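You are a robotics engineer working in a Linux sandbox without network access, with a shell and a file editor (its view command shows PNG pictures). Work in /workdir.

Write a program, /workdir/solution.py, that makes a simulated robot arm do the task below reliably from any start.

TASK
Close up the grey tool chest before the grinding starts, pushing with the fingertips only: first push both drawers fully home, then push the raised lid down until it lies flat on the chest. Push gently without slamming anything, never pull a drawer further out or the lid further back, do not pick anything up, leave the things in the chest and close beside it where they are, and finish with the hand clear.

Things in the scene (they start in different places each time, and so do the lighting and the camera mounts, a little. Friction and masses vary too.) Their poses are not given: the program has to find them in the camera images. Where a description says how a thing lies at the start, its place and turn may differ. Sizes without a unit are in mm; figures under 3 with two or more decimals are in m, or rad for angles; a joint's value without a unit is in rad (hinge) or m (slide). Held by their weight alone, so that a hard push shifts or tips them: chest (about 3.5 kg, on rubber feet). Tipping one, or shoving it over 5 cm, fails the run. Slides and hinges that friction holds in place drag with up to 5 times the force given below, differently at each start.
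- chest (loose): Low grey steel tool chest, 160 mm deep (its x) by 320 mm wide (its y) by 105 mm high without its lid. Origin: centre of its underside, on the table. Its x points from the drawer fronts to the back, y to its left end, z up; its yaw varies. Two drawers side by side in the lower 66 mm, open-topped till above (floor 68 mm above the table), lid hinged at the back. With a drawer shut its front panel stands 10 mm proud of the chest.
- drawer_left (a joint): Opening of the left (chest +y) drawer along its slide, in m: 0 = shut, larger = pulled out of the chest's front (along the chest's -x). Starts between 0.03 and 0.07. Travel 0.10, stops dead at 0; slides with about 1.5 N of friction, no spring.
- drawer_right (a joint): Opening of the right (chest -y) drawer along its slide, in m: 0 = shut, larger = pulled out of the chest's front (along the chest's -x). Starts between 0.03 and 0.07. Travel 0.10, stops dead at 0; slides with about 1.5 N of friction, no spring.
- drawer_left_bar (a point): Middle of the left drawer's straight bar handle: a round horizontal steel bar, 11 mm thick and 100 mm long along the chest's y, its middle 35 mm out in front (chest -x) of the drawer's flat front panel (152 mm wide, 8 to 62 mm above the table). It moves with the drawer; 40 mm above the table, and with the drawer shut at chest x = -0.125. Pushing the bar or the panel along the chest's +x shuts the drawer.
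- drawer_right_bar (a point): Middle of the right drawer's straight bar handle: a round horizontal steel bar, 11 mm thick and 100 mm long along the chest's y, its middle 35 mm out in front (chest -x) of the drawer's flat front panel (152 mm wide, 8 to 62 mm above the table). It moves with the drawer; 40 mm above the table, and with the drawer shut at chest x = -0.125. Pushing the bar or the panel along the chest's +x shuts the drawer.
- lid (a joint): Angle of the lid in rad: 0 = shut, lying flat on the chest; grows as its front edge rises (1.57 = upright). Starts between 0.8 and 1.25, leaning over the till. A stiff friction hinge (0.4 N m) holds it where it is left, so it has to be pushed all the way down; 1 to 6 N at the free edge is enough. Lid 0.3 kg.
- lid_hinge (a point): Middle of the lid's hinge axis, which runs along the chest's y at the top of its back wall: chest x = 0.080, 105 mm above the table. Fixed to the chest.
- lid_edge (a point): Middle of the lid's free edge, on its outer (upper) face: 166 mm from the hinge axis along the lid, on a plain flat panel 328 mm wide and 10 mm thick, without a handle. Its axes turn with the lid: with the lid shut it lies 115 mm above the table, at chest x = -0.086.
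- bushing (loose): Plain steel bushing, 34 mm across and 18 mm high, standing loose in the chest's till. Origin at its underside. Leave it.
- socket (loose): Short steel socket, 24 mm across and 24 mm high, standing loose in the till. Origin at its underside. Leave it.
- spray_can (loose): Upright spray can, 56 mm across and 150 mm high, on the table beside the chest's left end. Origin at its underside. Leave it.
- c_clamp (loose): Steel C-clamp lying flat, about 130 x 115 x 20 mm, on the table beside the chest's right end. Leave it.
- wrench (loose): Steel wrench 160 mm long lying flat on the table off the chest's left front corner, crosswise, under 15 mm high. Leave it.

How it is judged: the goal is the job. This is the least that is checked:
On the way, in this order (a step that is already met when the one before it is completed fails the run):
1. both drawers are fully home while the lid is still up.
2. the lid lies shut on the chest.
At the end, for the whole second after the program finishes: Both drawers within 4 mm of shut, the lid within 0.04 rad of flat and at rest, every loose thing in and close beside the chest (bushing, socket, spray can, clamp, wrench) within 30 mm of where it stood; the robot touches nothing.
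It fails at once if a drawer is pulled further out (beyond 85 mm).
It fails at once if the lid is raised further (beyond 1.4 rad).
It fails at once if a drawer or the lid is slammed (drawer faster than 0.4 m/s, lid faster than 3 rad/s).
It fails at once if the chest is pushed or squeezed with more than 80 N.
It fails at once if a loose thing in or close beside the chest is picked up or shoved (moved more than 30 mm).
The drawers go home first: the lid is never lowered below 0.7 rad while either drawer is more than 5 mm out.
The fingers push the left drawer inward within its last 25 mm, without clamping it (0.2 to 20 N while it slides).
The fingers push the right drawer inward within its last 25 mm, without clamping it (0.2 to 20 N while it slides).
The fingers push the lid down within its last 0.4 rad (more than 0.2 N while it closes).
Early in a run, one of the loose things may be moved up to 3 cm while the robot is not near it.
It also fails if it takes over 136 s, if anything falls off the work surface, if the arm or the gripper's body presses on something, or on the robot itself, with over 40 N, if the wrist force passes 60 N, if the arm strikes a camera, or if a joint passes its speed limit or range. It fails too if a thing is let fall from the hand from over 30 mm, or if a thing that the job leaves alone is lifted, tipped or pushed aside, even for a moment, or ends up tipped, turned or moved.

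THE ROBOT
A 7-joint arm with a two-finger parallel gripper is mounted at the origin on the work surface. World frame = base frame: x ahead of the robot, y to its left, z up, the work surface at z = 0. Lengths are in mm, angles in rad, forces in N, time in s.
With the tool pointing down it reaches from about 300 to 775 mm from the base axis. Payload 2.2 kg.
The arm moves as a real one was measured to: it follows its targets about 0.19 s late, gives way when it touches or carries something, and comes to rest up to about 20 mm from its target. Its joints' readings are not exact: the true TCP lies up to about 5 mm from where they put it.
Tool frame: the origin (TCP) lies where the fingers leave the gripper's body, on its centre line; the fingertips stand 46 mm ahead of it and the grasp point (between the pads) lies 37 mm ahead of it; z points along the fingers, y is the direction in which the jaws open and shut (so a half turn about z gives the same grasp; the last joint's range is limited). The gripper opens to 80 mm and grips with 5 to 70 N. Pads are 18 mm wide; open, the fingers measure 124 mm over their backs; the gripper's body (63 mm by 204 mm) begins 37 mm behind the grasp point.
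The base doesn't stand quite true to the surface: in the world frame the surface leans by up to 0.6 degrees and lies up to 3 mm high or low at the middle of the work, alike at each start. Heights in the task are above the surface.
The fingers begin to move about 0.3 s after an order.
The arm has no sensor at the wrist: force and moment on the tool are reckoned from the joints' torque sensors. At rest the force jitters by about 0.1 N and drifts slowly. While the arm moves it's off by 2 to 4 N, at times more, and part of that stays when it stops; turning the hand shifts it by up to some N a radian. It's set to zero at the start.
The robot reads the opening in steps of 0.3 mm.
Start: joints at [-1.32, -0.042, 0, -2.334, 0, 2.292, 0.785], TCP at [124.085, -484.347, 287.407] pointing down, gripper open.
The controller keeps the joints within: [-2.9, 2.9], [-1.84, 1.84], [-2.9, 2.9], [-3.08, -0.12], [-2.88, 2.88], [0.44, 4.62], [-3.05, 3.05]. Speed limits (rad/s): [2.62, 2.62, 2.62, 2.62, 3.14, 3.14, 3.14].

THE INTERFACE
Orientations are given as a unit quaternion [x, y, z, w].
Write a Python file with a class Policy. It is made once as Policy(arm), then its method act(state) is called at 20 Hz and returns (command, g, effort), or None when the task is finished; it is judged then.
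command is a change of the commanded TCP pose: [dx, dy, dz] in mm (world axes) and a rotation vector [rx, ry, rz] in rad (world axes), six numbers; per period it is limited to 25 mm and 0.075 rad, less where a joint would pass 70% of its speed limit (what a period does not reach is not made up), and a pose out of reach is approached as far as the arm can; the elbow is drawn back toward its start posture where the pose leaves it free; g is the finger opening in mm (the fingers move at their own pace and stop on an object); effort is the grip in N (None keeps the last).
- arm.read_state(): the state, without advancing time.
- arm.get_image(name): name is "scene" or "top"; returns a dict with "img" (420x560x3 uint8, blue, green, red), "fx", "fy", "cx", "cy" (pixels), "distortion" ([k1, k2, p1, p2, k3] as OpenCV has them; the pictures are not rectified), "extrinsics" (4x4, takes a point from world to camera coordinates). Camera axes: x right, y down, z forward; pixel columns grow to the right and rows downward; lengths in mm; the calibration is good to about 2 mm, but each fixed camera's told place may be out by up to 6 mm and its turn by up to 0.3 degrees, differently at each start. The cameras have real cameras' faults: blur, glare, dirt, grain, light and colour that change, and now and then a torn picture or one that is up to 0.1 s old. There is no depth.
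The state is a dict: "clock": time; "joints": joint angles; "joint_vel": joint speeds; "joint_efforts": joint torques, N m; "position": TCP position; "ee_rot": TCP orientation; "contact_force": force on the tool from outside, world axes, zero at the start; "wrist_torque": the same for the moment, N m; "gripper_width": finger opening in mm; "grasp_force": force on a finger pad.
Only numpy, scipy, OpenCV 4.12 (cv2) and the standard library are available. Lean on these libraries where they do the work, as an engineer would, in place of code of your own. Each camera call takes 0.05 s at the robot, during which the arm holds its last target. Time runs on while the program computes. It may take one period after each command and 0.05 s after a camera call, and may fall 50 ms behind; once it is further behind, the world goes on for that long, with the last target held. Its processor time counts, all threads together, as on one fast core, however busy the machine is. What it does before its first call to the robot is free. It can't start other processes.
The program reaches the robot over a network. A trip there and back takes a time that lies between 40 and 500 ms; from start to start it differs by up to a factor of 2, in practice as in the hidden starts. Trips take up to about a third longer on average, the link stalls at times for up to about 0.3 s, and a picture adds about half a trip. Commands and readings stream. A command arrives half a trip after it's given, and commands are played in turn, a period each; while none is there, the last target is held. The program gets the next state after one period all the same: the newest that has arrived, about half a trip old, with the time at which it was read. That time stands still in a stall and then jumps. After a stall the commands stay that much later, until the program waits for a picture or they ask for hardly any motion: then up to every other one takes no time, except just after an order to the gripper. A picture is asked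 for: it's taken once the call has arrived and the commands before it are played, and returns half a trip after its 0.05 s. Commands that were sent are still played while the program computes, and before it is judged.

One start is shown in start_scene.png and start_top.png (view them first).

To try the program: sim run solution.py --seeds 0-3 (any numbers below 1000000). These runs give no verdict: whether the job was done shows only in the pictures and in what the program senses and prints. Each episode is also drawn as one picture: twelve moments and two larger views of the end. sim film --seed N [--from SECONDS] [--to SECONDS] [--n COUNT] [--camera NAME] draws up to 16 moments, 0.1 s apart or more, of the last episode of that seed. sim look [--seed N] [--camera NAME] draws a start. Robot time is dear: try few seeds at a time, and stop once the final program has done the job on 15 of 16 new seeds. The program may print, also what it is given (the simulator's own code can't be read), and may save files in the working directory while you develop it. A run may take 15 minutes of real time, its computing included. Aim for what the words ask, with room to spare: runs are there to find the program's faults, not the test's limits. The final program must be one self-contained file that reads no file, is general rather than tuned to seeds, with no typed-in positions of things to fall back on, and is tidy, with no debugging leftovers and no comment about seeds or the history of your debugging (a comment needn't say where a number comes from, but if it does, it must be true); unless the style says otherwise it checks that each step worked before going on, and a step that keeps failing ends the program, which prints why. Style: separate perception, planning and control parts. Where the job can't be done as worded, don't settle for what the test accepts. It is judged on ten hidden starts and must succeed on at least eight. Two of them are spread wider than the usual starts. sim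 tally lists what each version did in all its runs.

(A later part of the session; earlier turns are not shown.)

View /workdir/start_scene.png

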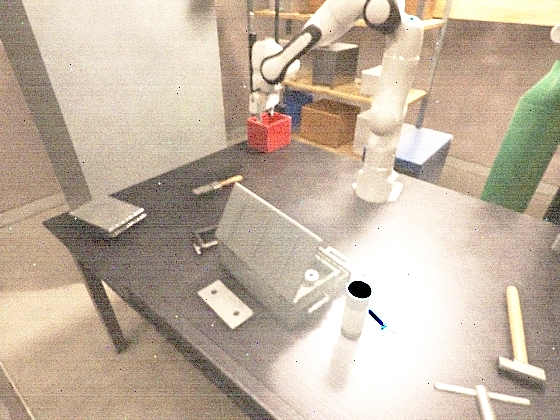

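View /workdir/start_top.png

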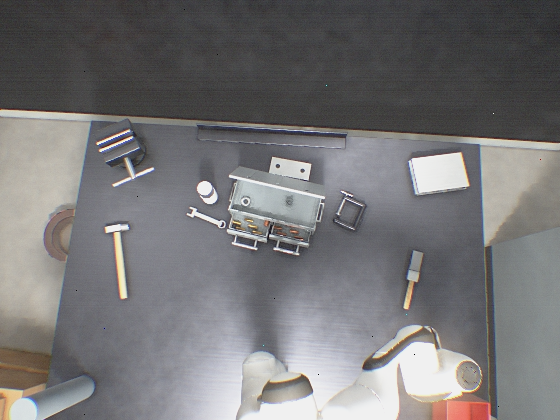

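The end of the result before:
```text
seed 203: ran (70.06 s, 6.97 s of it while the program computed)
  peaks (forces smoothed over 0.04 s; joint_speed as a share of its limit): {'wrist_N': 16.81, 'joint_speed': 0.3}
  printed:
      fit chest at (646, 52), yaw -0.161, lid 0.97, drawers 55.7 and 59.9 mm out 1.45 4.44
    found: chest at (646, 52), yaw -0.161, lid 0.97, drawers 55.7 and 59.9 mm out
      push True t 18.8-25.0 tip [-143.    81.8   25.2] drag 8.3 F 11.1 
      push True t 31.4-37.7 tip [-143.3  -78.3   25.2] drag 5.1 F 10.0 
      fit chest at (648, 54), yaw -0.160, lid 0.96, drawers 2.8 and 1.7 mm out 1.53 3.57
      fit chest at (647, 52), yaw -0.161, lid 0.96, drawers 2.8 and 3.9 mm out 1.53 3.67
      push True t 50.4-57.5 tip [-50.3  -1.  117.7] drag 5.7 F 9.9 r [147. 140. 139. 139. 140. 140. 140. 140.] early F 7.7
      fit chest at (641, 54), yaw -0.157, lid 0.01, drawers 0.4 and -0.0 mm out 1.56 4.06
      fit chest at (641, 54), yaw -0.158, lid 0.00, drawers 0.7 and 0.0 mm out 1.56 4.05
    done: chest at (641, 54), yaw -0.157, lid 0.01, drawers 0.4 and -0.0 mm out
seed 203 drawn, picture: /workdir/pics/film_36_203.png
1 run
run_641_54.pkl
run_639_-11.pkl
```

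```bash
cd /workdir; sed -n '/^class Eyes/,$p' solution.py; grep -n -i "seed" solution.py; sim run solution.py --seeds 7310-7317
```

```text
class Eyes:
    """Takes the pictures and keeps the current estimate of the chest."""
    CAMERAS = ("top", "scene")
    MIN_CLARITY = 1.85
    MOVED = 7.0

    def __init__(self, arm):
        self.arm = arm
        self.finder = ChestFinder()
        self.chest = None

    def _views(self, frames):
        return [View([self.arm.get_image(name) for _ in range(frames)]) for name in self.CAMERAS]

    def find(self):
        """Search the whole table for the chest."""
        for frames in (3, 6):
            fit = self.finder.search(self._views(frames))
            if fit.clarity > self.MIN_CLARITY:
                self.chest = fit.chest
                return
        raise TaskFailed(f"the chest cannot be made out in the pictures (clarity {fit.clarity:.2f})")

    def update(self, **expected):
        """Measure again, starting both from the joint values last seen and from those expected."""
        views = self._views(3)
        fit = max((self.finder.track(views, start) for start in (self.chest, replace(self.chest, **expected))),
                  key=lambda candidate: candidate.clarity)
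        if fit.clarity > self.MIN_CLARITY:
            self.chest = fit.chest
        else:
            self.find()

    def chest_has_moved(self):
        """Check the pose alone, for when the arm hides the drawers; a changed pose is adopted."""
        views, old = self._views(2), self.chest
        fit = self.finder.refine(views, old, [36, 36, 0.2, 0.02, 0.5, 0.5], 60)
        fit = self.finder.refine(views, fit.chest, [8, 8, 0.03, 0.02, 0.5, 0.5], 40)
        shift = max(np.linalg.norm(fit.chest.to_world([BAR_X, y, 0]) - old.to_world([BAR_X, y, 0]))
                    for y in DRAWER_Y.values())
        moved = shift > self.MOVED and fit.clarity > self.MIN_CLARITY
        if moved:
            self.chest = fit.chest
        return moved


# ------------------------------------------------------------------------------ planning

FINGER_LENGTH, FINGER_HALF_WIDTH = 46.0, 9.0
FARTHEST_REACH = 755.0
TRAVEL_Z = 315.0         # fingertip height that clears the lid at any angle
HOVER_Z = 100.0          # fingertip height that clears the drawers
DRAWER_PUSH_Z = 25.0     # the side of the fingers meets the bar, the tips stay off the table
WIDEST_START = 70.0      # the furthest out that a drawer starts


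class Path:
    """A fingertip polyline, addressed by distance along it."""

    def __init__(self, points):
        self.points = np.array(points, float)
        self.marks = np.r_[0.0, np.cumsum(np.linalg.norm(np.diff(self.points, axis=0), axis=1))]
        self.length = self.marks[-1]

    def at(self, distance):
        return np.stack([np.interp(distance, self.marks, axis) for axis in self.points.T], -1)

    def direction(self, distance):
        chord = self.at(distance + 2.0) - self.at(distance - 2.0)
        return chord / np.linalg.norm(chord)

    def progress(self, point):
        distances = np.arange(0.0, self.length, 0.5)
        return distances[np.linalg.norm(self.at(distances) - point, axis=1).argmin()]


@dataclass(frozen=True)
class Push:
    """A path that drives a joint against its stop, and on beyond it since the arm gives way."""
    path: Path
    stop: float          # distance along the path at which the stop is expected
    speed: float
    max_force: float


def with_height(point, z):
    return np.array([point[0], point[1], z])


def plan_travel(start, goal):
    """Up to travel height and round the base to above the goal."""
    a, b = np.log(complex(*start[:2])), np.log(complex(*goal[:2]))
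    arc = np.exp(np.linspace(a, b, 30))
    return Path([start, *np.column_stack([arc.real, arc.imag, np.full(len(arc), TRAVEL_Z)])])


def plan_lookout(chest):
    """A place beside the chest where the arm hides it from neither camera."""
    bearing = np.arctan2(chest.y, chest.x) - 0.95
    return np.array([380.0 * np.cos(bearing), 380.0 * np.sin(bearing), TRAVEL_Z])


def plan_drawer(chest, side):
    """A straight push on the middle of the bar, from in front of where it can possibly be."""
    def tip(opening):
        return chest.to_world([BAR_X - BAR_RADIUS - FINGER_HALF_WIDTH - opening, DRAWER_Y[side], DRAWER_PUSH_Z])

    run_up = max(getattr(chest, side), WIDEST_START) + 25.0
    return Push(Path([tip(run_up), tip(-55.0)]), stop=run_up, speed=24.0, max_force=19.0)


def plan_lid(chest):
    """An arc about the hinge, from behind the lid down to flat.

    The fingertips press near the free edge, so the gripper's body passes over that edge.  The
    arc winds inward a little: friction then holds the chest down instead of tipping it forward.
    It runs down the middle of the lid, or as near the middle as the arm reaches.
    """
    angles = np.linspace(max(chest.lid, 0.0) + 0.18, 0.0, 60)
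    radii = np.interp(angles, [0.0, 1.0], [138.0, 149.0])
    arcs = [chest.to_world(lid_to_chest(radii, y, LID_THICKNESS, angles) + [FINGER_HALF_WIDTH, 0.0, 0.0])
            for y in sorted(np.arange(-120.0, 121.0, 10.0), key=abs)]
    arc = min(arcs, key=lambda points: max(np.hypot(*points[0, :2]), FARTHEST_REACH))
    return Push(Path([*arc, arc[-1] - [0.0, 0.0, 65.0]]), stop=Path(arc).length, speed=32.0, max_force=32.0)


# ------------------------------------------------------------------------------- control

class Bumped(Exception):
    """The hand met something during a move that should have been free."""


class Hand:
    """Moves the shut fingertips, pointing down.  Motions are generators of one command a period."""
    PERIOD = 0.05
    GRIP = 20.0
    TURN_RATE = 0.8
    CREEP_SPEED = 8.0
    STOP_WINDOW = 18.0       # how far from the expected place a stop is still believed
    SEATING_FORCE = 10.0     # more than a drawer drags with, less than shifts the chest

    def __init__(self):
        self.history = deque(maxlen=40)
        self.target = self.yaw = None

    def sense(self, state):
        rotation = Rotation.from_quat(state["ee_rot"])
        self.clock = state["clock"]
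        self.tip = state["position"] + rotation.apply([0.0, 0.0, FINGER_LENGTH])
        if not self.history or self.clock > self.history[-1][0]:
            self.history.append((self.clock, self.tip, np.array(state["contact_force"], float)))
        self.force = np.mean([force for _, _, force in list(self.history)[-4:]], axis=0)
        if self.target is None:
            self.target, self.yaw = self.tip.copy(), rotation.as_euler("xyz")[2]

    def is_still(self, duration):
        """Whether the fingertips have stood still over the latest readings."""
        for clock, tip, _ in reversed(self.history):
            if np.linalg.norm(tip - self.tip) > 0.6:
                return False
            if self.clock - clock >= duration:
                return True
        return False

    def _command(self, target, yaw):
        change = np.r_[target - self.target, 0.0, 0.0, yaw - self.yaw]
        self.target, self.yaw = target, yaw
        return change, 0.0, self.GRIP

    def _guard(self, rest_force, limit):
        if np.linalg.norm(self.force - rest_force) > limit:
            raise Bumped

    def follow(self, path, speed, yaw=None, limit=np.inf):
        """Run along a path with a smooth start and end, turning to `yaw` on the way."""
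        first_yaw, rest_force = self.yaw, self.force
        turn = 0.0 if yaw is None else yaw - first_yaw
        duration = max(1.5 * path.length / speed, 1.5 * abs(turn) / self.TURN_RATE, 0.4)
        for u in np.linspace(0.0, 1.0, int(duration / self.PERIOD) + 2)[1:]:
            share = u * u * (3.0 - 2.0 * u)
            yield self._command(path.at(share * path.length), first_yaw + share * turn)
            self._guard(rest_force, limit)

    def move(self, goal, speed, yaw=None, limit=np.inf):
        yield from self.follow(Path([self.target, goal]), speed, yaw, limit)

    def rest(self):
        """Wait out the delays of link and arm, until the hand stands still."""
        for period in range(50):
            if period >= 14 and self.is_still(0.2):
                return
            yield self._command(self.target, self.yaw)

    def place(self, goal, speed, limit=14.0):
        """Go to a point in free space and correct what the arm leaves short."""
        rest_force = self.force
        yield from self.move(goal, speed, limit=limit)
        for corrections_left in (3, 2, 1, 0):
            yield from self.rest()
            self._guard(rest_force, limit)
            error = goal - self.tip
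            if np.linalg.norm(error) < 4.0 or not corrections_left:
                break
            yield from self.move(self.target + error, 60.0, limit=limit)
        if np.linalg.norm(error) > 12.0:
            raise TaskFailed(f"the hand stays {np.linalg.norm(error):.0f} mm from {goal.round()}")

    def push(self, plan):
        """Push until the joint stands firm.  Returns whether that was where its stop should be."""
        path, rest_force = plan.path, self.force
        offset = self.target - path.at(0.0)
        drag = deque([0.0], maxlen=20)
        sent = 0.0
        while sent < path.length:
            progress = path.progress(self.tip)
            remaining = plan.stop - progress
            force = (rest_force - self.force) @ path.direction(progress)
            if not self.is_still(0.25):
                drag.append(force)
            firm = self.is_still(0.5) and force > max(self.SEATING_FORCE, np.median(drag) + 3.0)
            if abs(remaining) < self.STOP_WINDOW and firm:
                return True
            if force > plan.max_force or remaining < -self.STOP_WINDOW:
                return abs(remaining) < self.STOP_WINDOW
            sent += self.PERIOD * np.interp(remaining, [20.0, 36.0], [self.CREEP_SPEED, plan.speed])
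            yield self._command(path.at(sent) + offset, self.yaw)
        return False


class Policy:
    """Runs the job step by step, and checks each step by touch and by sight."""
    ATTEMPTS = 3
    TRAVEL_SPEED = 380.0
    TRAVEL_FORCE = 25.0
    LOOKS_SHUT = {"left": 7.0, "right": 7.0, "lid": 0.07}    # about two pixels; touch is the finer check

    def __init__(self, arm):
        self.eyes = Eyes(arm)
        self.hand = Hand()
        self.stops_felt = {joint: [] for joint in self.LOOKS_SHUT}
        self.commands = self._run()

    def act(self, state):
        self.hand.sense(state)
        return next(self.commands, None)

    def _run(self):
        try:
            self.eyes.find()
            print(f"found: {self.eyes.chest}")
            yield from self._until_done("the drawers", self._close_drawers, retry_until=72.0)
            yield from self._until_done("the lid", self._close_lid, retry_until=108.0)
            print(f"done: {self.eyes.chest}")
        except TaskFailed as reason:
            print(f"giving up: {reason}")
            yield from self.hand.move(with_height(self.hand.target, TRAVEL_Z), 150.0)
        yield from self.hand.rest()

    def _until_done(self, name, step, retry_until):
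        """Repeat a step until it is confirmed, while there is time to finish the job."""
        for _ in range(self.ATTEMPTS):
            try:
                if (yield from step()):
                    return
                print(f"{name}: not shut yet; {self.eyes.chest}")
            except Bumped:
                print(f"{name}: the hand touched something on its way; looking again")
                yield from self.hand.move(self.hand.tip + [0.0, 0.0, 40.0], 150.0)
                yield from self._look()
            if self.hand.clock > retry_until:
                break
        raise TaskFailed(f"{name} could not be shut")

    def _travel(self, goal):
        yield from self.hand.follow(plan_travel(self.hand.target, goal), self.TRAVEL_SPEED,
                                    self.eyes.chest.yaw, self.TRAVEL_FORCE)

    def _look(self, **expected):
        yield from self._travel(plan_lookout(self.eyes.chest))
        self.eyes.update(**expected)

    def _close_drawers(self):
        sides = [side for side in DRAWER_Y if not self._is_shut(side)]
        if not sides:
            return True
        start = plan_drawer(self.eyes.chest, sides[0]).path.at(0.0)
        yield from self._travel(start)
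        yield from self.hand.move(with_height(start, HOVER_Z), 250.0, limit=self.TRAVEL_FORCE)
        if not self.stops_felt[sides[0]] and self.eyes.chest_has_moved():
            print(f"moved: {self.eyes.chest}")
        for side in sides:
            yield from self._push_drawer(side)
        yield from self._look(left=0.0, right=0.0)
        return all(self._is_shut(side) for side in sides)

    def _push_drawer(self, side):
        hand = self.hand
        plan = plan_drawer(self.eyes.chest, side)
        start, inward = plan.path.at(0.0), plan.path.direction(0.0)
        yield from hand.move(with_height(start, HOVER_Z), 220.0, self.eyes.chest.yaw)
        yield from hand.place(start, 100.0)
        self.stops_felt[side].append((yield from hand.push(plan)))
        clear = hand.tip - 30.0 * inward
        yield from hand.move(clear, 120.0)
        yield from hand.move(with_height(clear, HOVER_Z), 160.0)

    def _close_lid(self):
        hand = self.hand
        plan = plan_lid(self.eyes.chest)
        start = plan.path.at(0.0)
        yield from self._travel(start)
        yield from hand.place(start, 110.0)
        self.stops_felt["lid"].append((yield from hand.push(plan)))
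        yield from hand.move(hand.tip + [0.0, 0.0, 30.0], 100.0)
        yield from hand.rest()
        yield from self._look(lid=0.0)
        return self._is_shut("lid")

    def _is_shut(self, joint):
        """Two witnesses are needed: touch and sight, or touch twice where glare defeats the cameras."""
        felt = self.stops_felt[joint]
        seen = getattr(self.eyes.chest, joint) < self.LOOKS_SHUT[joint]
        return (seen and felt[-1:] == [True]) or felt[-2:] == [True, True]
seed 7310: ran (72.09 s, 5.43 s of it while the program computed)
  peaks (forces smoothed over 0.04 s; joint_speed as a share of its limit): {'wrist_N': 16.6, 'joint_speed': 0.3}
  printed:
    found: chest at (617, -79), yaw -0.106, lid 1.17, drawers 60.9 and 65.4 mm out
    done: chest at (614, -83), yaw -0.107, lid 0.00, drawers 0.1 and 0.2 mm out
seed 7311: ran (70.14 s, 5.68 s of it while the program computed)
  peaks (forces smoothed over 0.04 s; joint_speed as a share of its limit): {'wrist_N': 15.7, 'joint_speed': 0.3}
  printed:
    found: chest at (619, -84), yaw -0.169, lid 1.19, drawers 52.9 and 53.7 mm out
    done: chest at (621, -82), yaw -0.166, lid 0.01, drawers 0.4 and -0.7 mm out
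seed 7312: ran (75.37 s, 6.0 s of it while the program computed)
  peaks (forces smoothed over 0.04 s; joint_speed as a share of its limit): {'wrist_N': 14.33, 'joint_speed': 0.3}
  printed:
    found: chest at (640, 89), yaw -0.706, lid 1.20, drawers 50.5 and 32.9 mm out
    done: chest at (637, 84), yaw -0.710, lid 0.01, drawers 1.8 and 1.7 mm out
seed 7313: ran (67.9 s, 5.69 s of it while the program computed)
  peaks (forces smoothed over 0.04 s; joint_speed as a share of its limit): {'wrist_N': 18.59, 'joint_speed': 0.31}
  printed:
    found: chest at (613, -136), yaw -0.243, lid 1.00, drawers 67.2 and 43.5 mm out
    done: chest at (609, -142), yaw -0.246, lid 0.01, drawers -0.3 and -0.5 mm out
seed 7314: ran (71.78 s, 5.55 s of it while the program computed)
  peaks (forces smoothed over 0.04 s; joint_speed as a share of its limit): {'wrist_N': 17.13, 'joint_speed': 0.31}
  printed:
    found: chest at (633, -103), yaw -0.542, lid 1.11, drawers 57.4 and 37.8 mm out
    done: chest at (634, -97), yaw -0.541, lid -0.01, drawers 1.4 and 0.3 mm out
seed 7315: ran (71.76 s, 5.68 s of it while the program computed)
  peaks (forces smoothed over 0.04 s; joint_speed as a share of its limit): {'wrist_N': 15.04, 'joint_speed': 0.31}
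  printed:
    found: chest at (602, -165), yaw -0.390, lid 1.13, drawers 39.4 and 50.8 mm out
    done: chest at (603, -171), yaw -0.392, lid 0.00, drawers 0.1 and -0.1 mm out
seed 7316: ran (65.45 s, 5.56 s of it while the program computed)
  peaks (forces smoothed over 0.04 s; joint_speed as a share of its limit): {'wrist_N': 14.58, 'joint_speed': 0.28}
  printed:
    found: chest at (606, -157), yaw 0.181, lid 0.95, drawers 59.9 and 60.3 mm out
    done: chest at (606, -162), yaw 0.179, lid 0.01, drawers 0.8 and 1.3 mm out
seed 7317: ran (71.13 s, 5.27 s of it while the program computed)
  peaks (forces smoothed over 0.04 s; joint_speed as a share of its limit): {'wrist_N': 18.84, 'joint_speed': 0.32}
  printed:
    found: chest at (603, 24), yaw 0.022, lid 1.05, drawers 31.0 and 45.7 mm out
    done: chest at (603, 24), yaw 0.022, lid -0.00, drawers -0.3 and -0.5 mm out
seed 7310 drawn, picture: /workdir/pics/film_44_7310.png
seed 7311 drawn, picture: /workdir/pics/film_44_7311.png
seed 7312 drawn, picture: /workdir/pics/film_44_7312.png
seed 7313 drawn, picture: /workdir/pics/film_44_7313.png
seed 7314 drawn, picture: /workdir/pics/film_44_7314.png
seed 7315 drawn, picture: /workdir/pics/film_44_7315.png
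seed 7316 drawn, picture: /workdir/pics/film_44_7316.png
seed 7317 drawn, picture: /workdir/pics/film_44_7317.png
8 run
```

```bash
cd /workdir; python3 - <<'E'
import cv2,glob,numpy as np
fs=sorted(glob.glob('pics/film_35_*'))+sorted(glob.glob('pics/film_44_*'));o=[]
for f in fs:
    im=cv2.imread(f);a=im[80:205,70:250];b=im[530:655,970:1150];t=im[800:975,150:402]
    r=np.hstack([cv2.resize(x,(316,220),interpolation=cv2.INTER_CUBIC) for x in(a,b,t)]);cv2.putText(r,f.split('_')[-1][:-4],(3,18),0,.6,(0,255,255),2);o.append(r)
cv2.imwrite('pics/ba.png',np.vstack([np.hstack(o[i:i+2]) for i in range(0,16,2)]))
E
sim tally; rm -rf __pycache__
```

View /workdir/pics/ba.png

```text
version 1, dev/cap.py: 2 runs, on seeds 0-1; peak wrist force 0 N, highest fall 0 mm, largest shift of a thing to be left alone 0 mm
version 2, dev/cap.py: 14 runs, on seeds 2-15; peak wrist force 0 N, highest fall 0 mm, largest shift of a thing to be left alone 0 mm
version 3, dev/exp1.py: 2 runs, on seeds 0-1; peak wrist force 18 N, highest fall 0 mm, largest shift of a thing to be left alone 0 mm
version 4, dev/dbg.py: 4 runs, on seeds 2-5; peak wrist force 16 N, highest fall 0 mm, largest shift of a thing to be left alone 0 mm
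version 5, solution.py: 4 runs, on seeds 100-103; peak wrist force 18 N, highest fall 0 mm, largest shift of a thing to be left alone 0 mm
version 6, dev/dbg.py: 1 runs, on seeds 100; peak wrist force 18 N, highest fall 0 mm, largest shift of a thing to be left alone 0 mm
version 7, solution.py as it stands: 16 runs, on seeds 200-207,7310-7317; peak wrist force 19 N, highest fall 0 mm, largest shift of a thing to be left alone 5 mm
version 8, dev/dbg.py: 1 runs, on seeds 203; peak wrist force 17 N, highest fall 0 mm, largest shift of a thing to be left alone 0 mm
```

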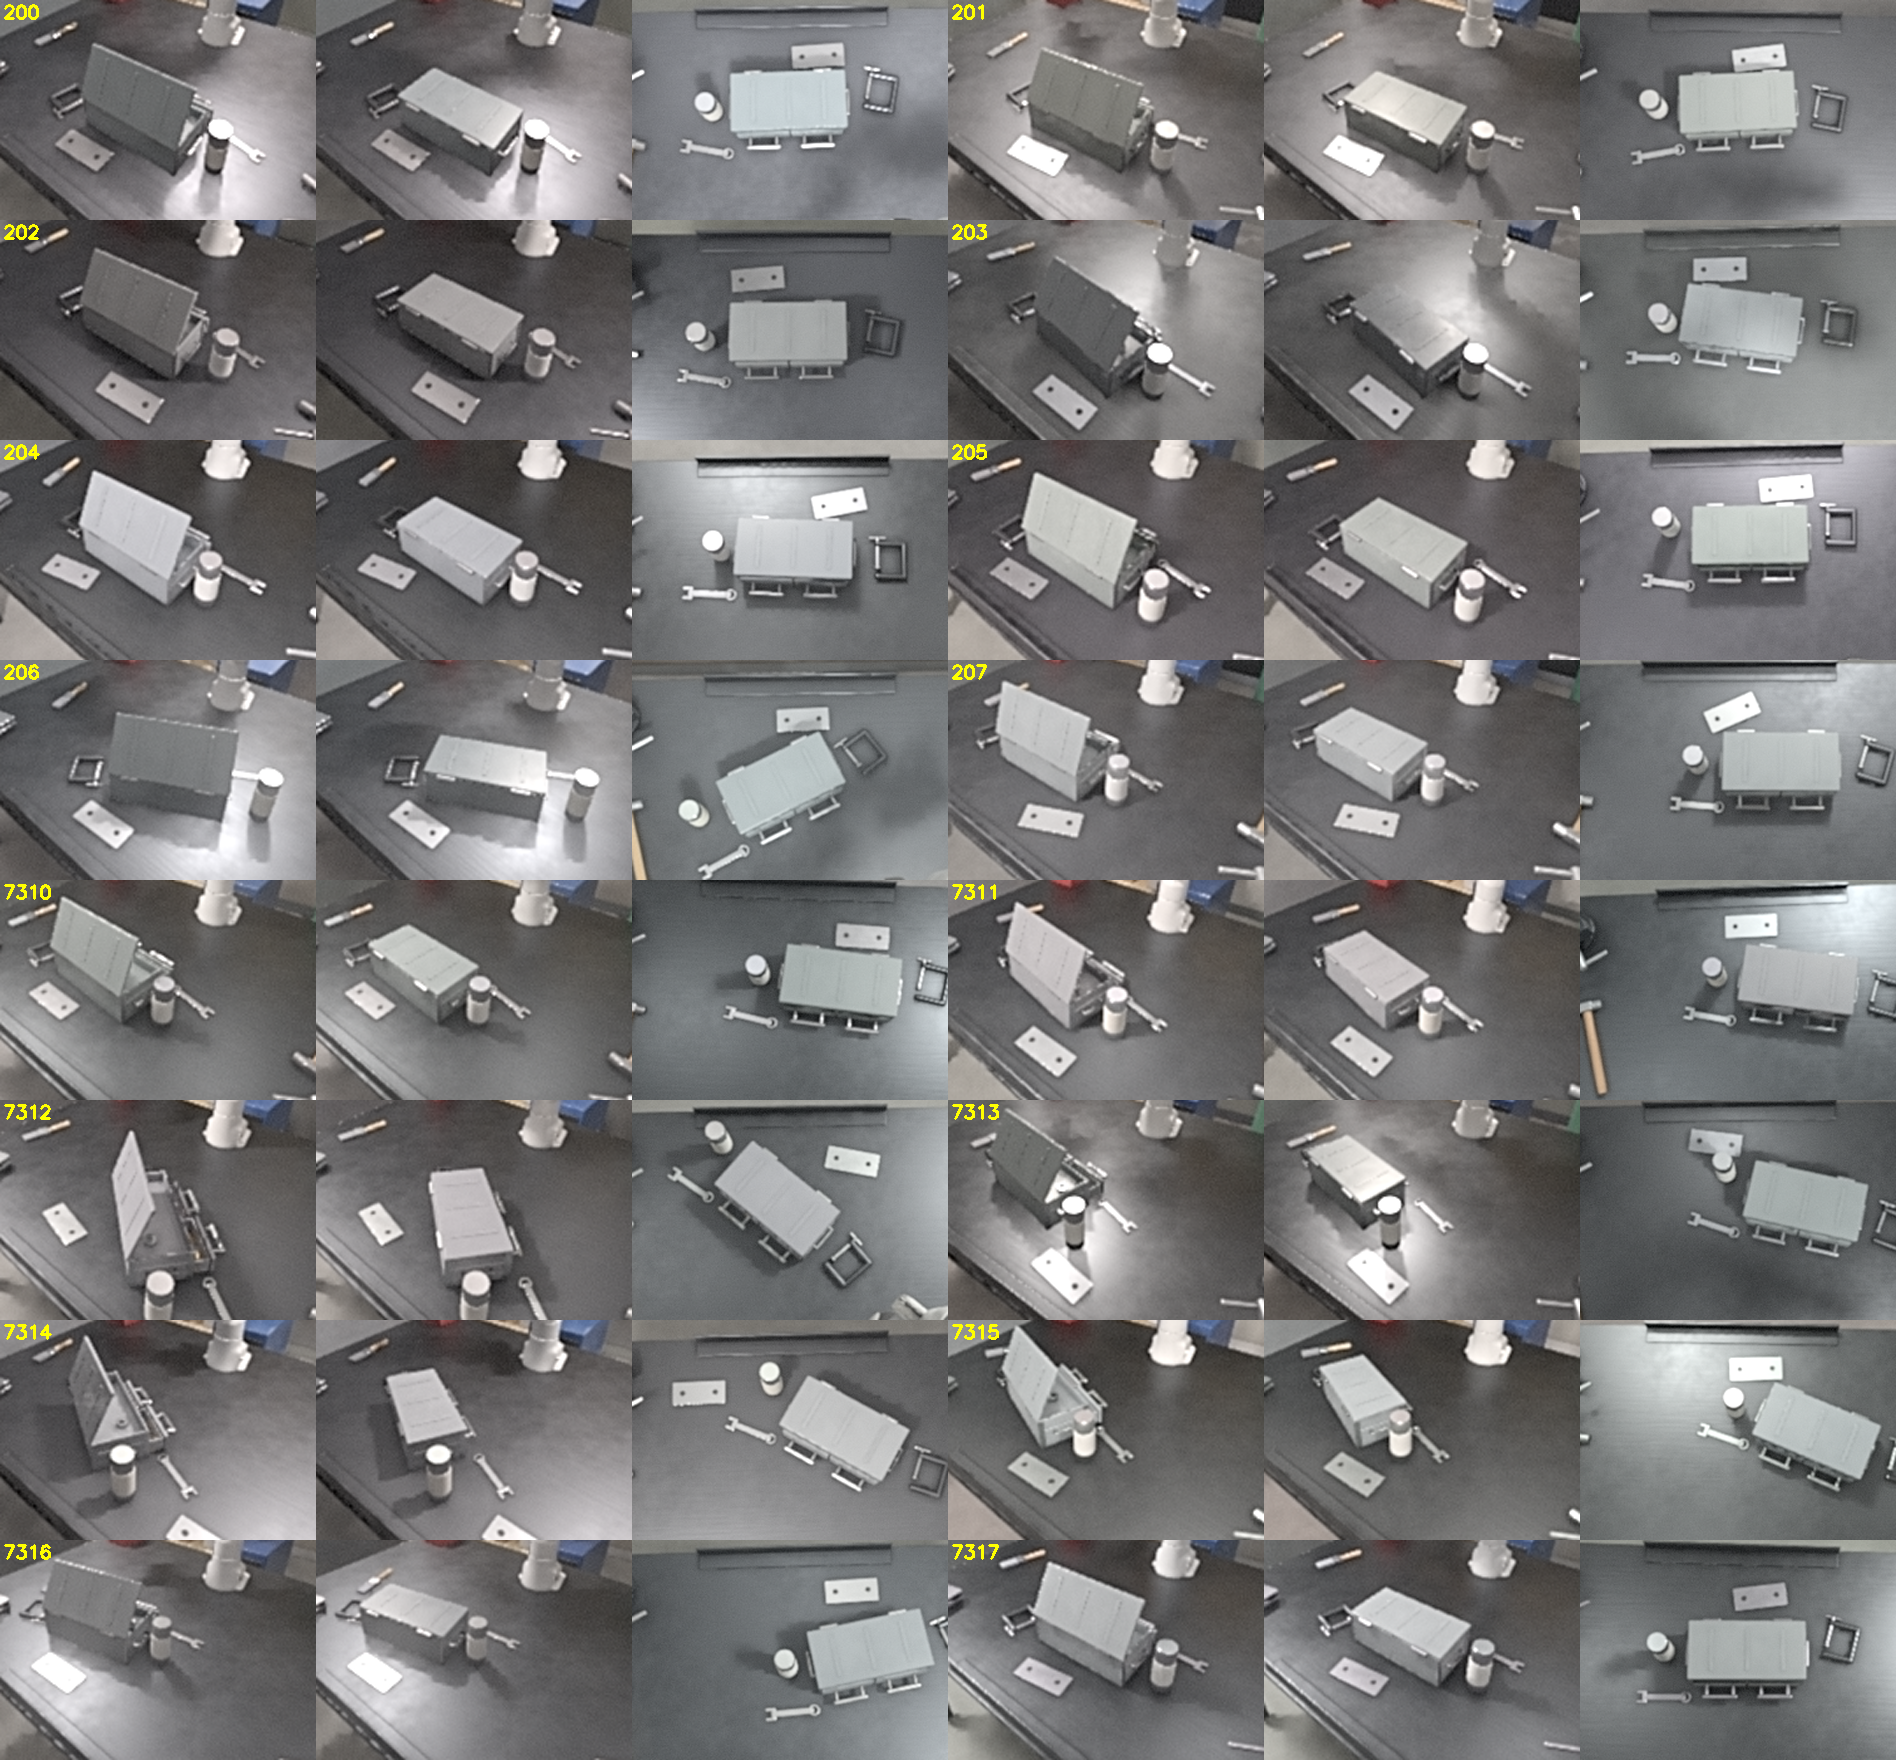

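```bash
cd /workdir; python3 - <<'E'
import cv2,glob,numpy as np
fs=sorted(glob.glob('pics/film_35_*'))+sorted(glob.glob('pics/film_44_*'));o=[]
for f in fs:
    im=cv2.imread(f).astype('f4').mean(2);a=im[0:225,0:300];b=im[450:675,900:1200]
    r=cv2.resize(np.clip(128+3*(b-a),0,255)[70:225,20:300].astype('u1'),(476,264),interpolation=cv2.INTER_CUBIC);cv2.putText(r,f.split('_')[-1][:-4],(3,18),0,.6,255,2);o.append(r)
cv2.imwrite('pics/ba.png',np.vstack([np.hstack(o[i:i+4]) for i in range(0,16,4)]))
E
```

View /workdir/pics/ba.png

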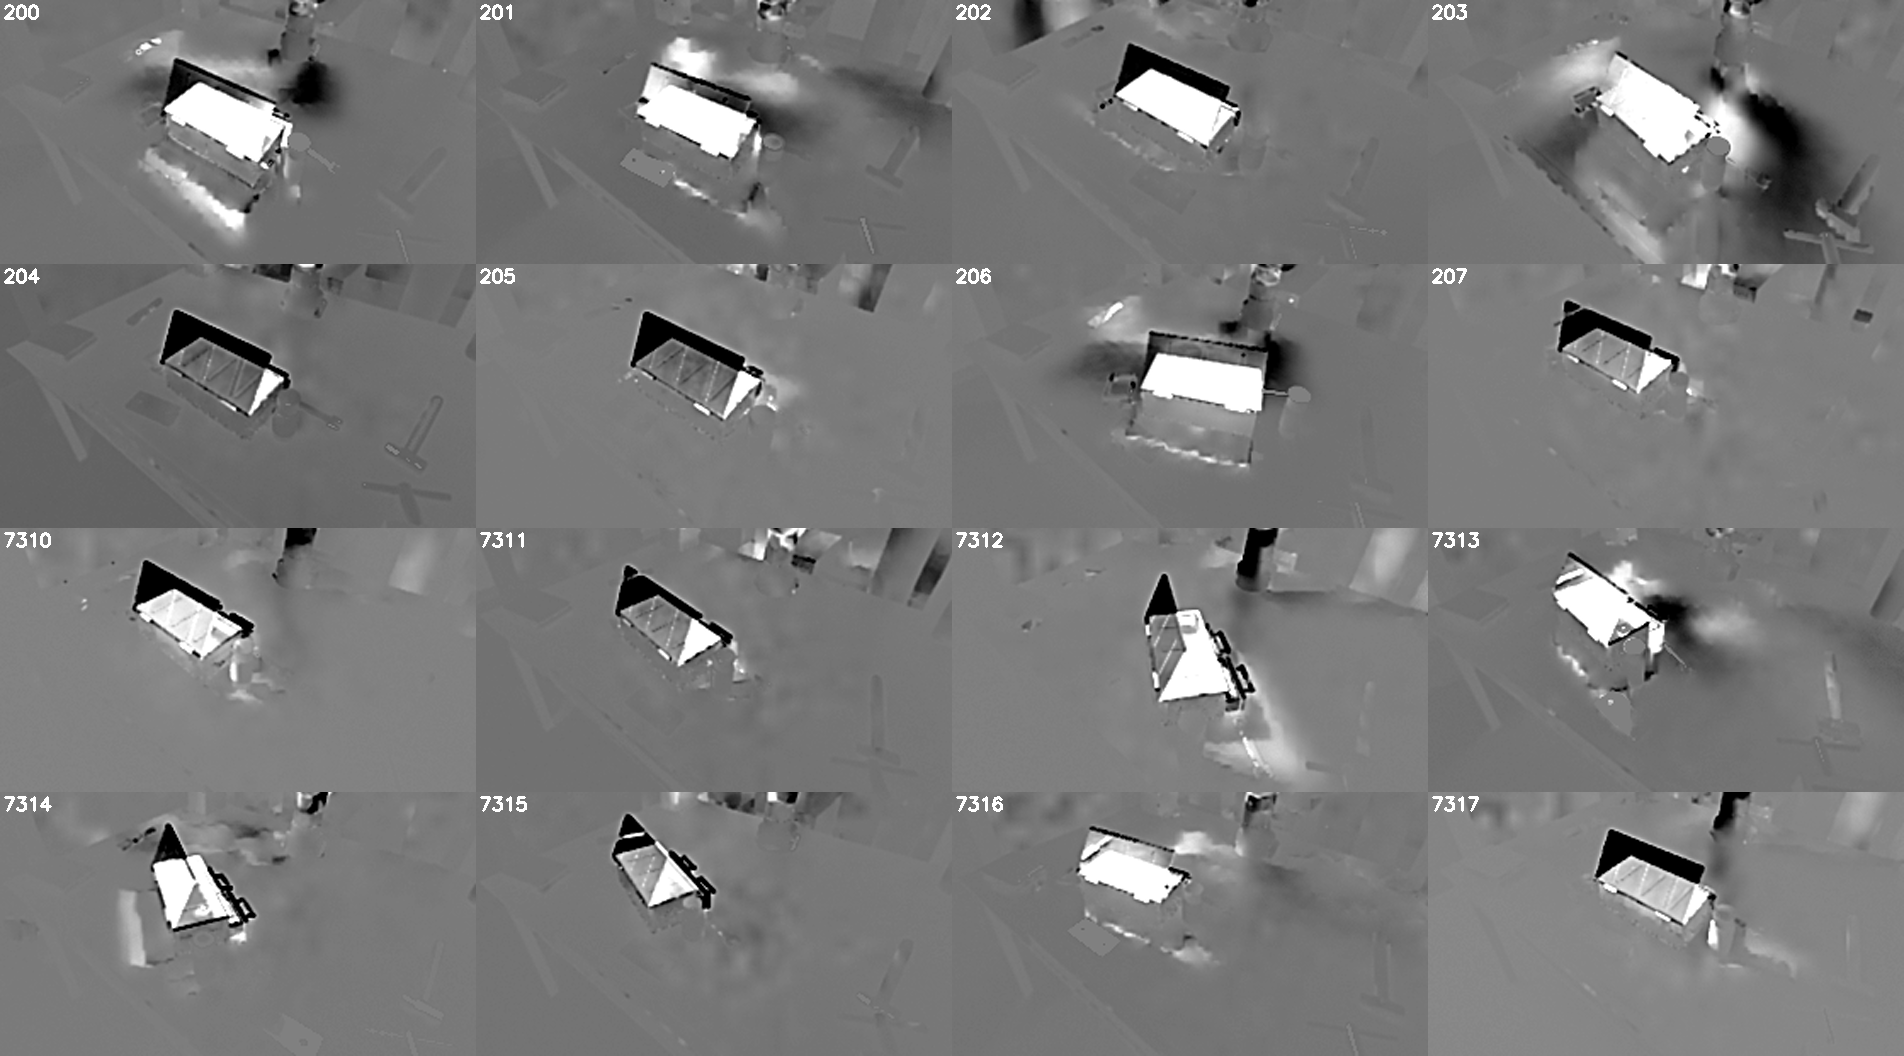

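```bash
cd /workdir; for s in 200 201 202 203 204 205 206 207 7310 7311 7312 7313 7314 7315 7316 7317; do sim film --seed $s --from 0 --to 46 --n 2 --camera top; done; python3 -c "
import cv2,glob
for f in glob.glob('pics/part*_200.png'):print(f,cv2.imread(f).shape)"
```

```text
picture: /workdir/pics/part_1_200.png
picture: /workdir/pics/part_2_201.png
picture: /workdir/pics/part_3_202.png
picture: /workdir/pics/part_4_203.png
picture: /workdir/pics/part_5_204.png
picture: /workdir/pics/part_6_205.png
picture: /workdir/pics/part_7_206.png
picture: /workdir/pics/part_8_207.png
picture: /workdir/pics/part_9_7310.png
picture: /workdir/pics/part_10_7311.png
picture: /workdir/pics/part_11_7312.png
picture: /workdir/pics/part_12_7313.png
picture: /workdir/pics/part_13_7314.png
picture: /workdir/pics/part_14_7315.png
picture: /workdir/pics/part_15_7316.png
picture: /workdir/pics/part_16_7317.png
pics/part_1_200.png (450, 1200, 3)
```

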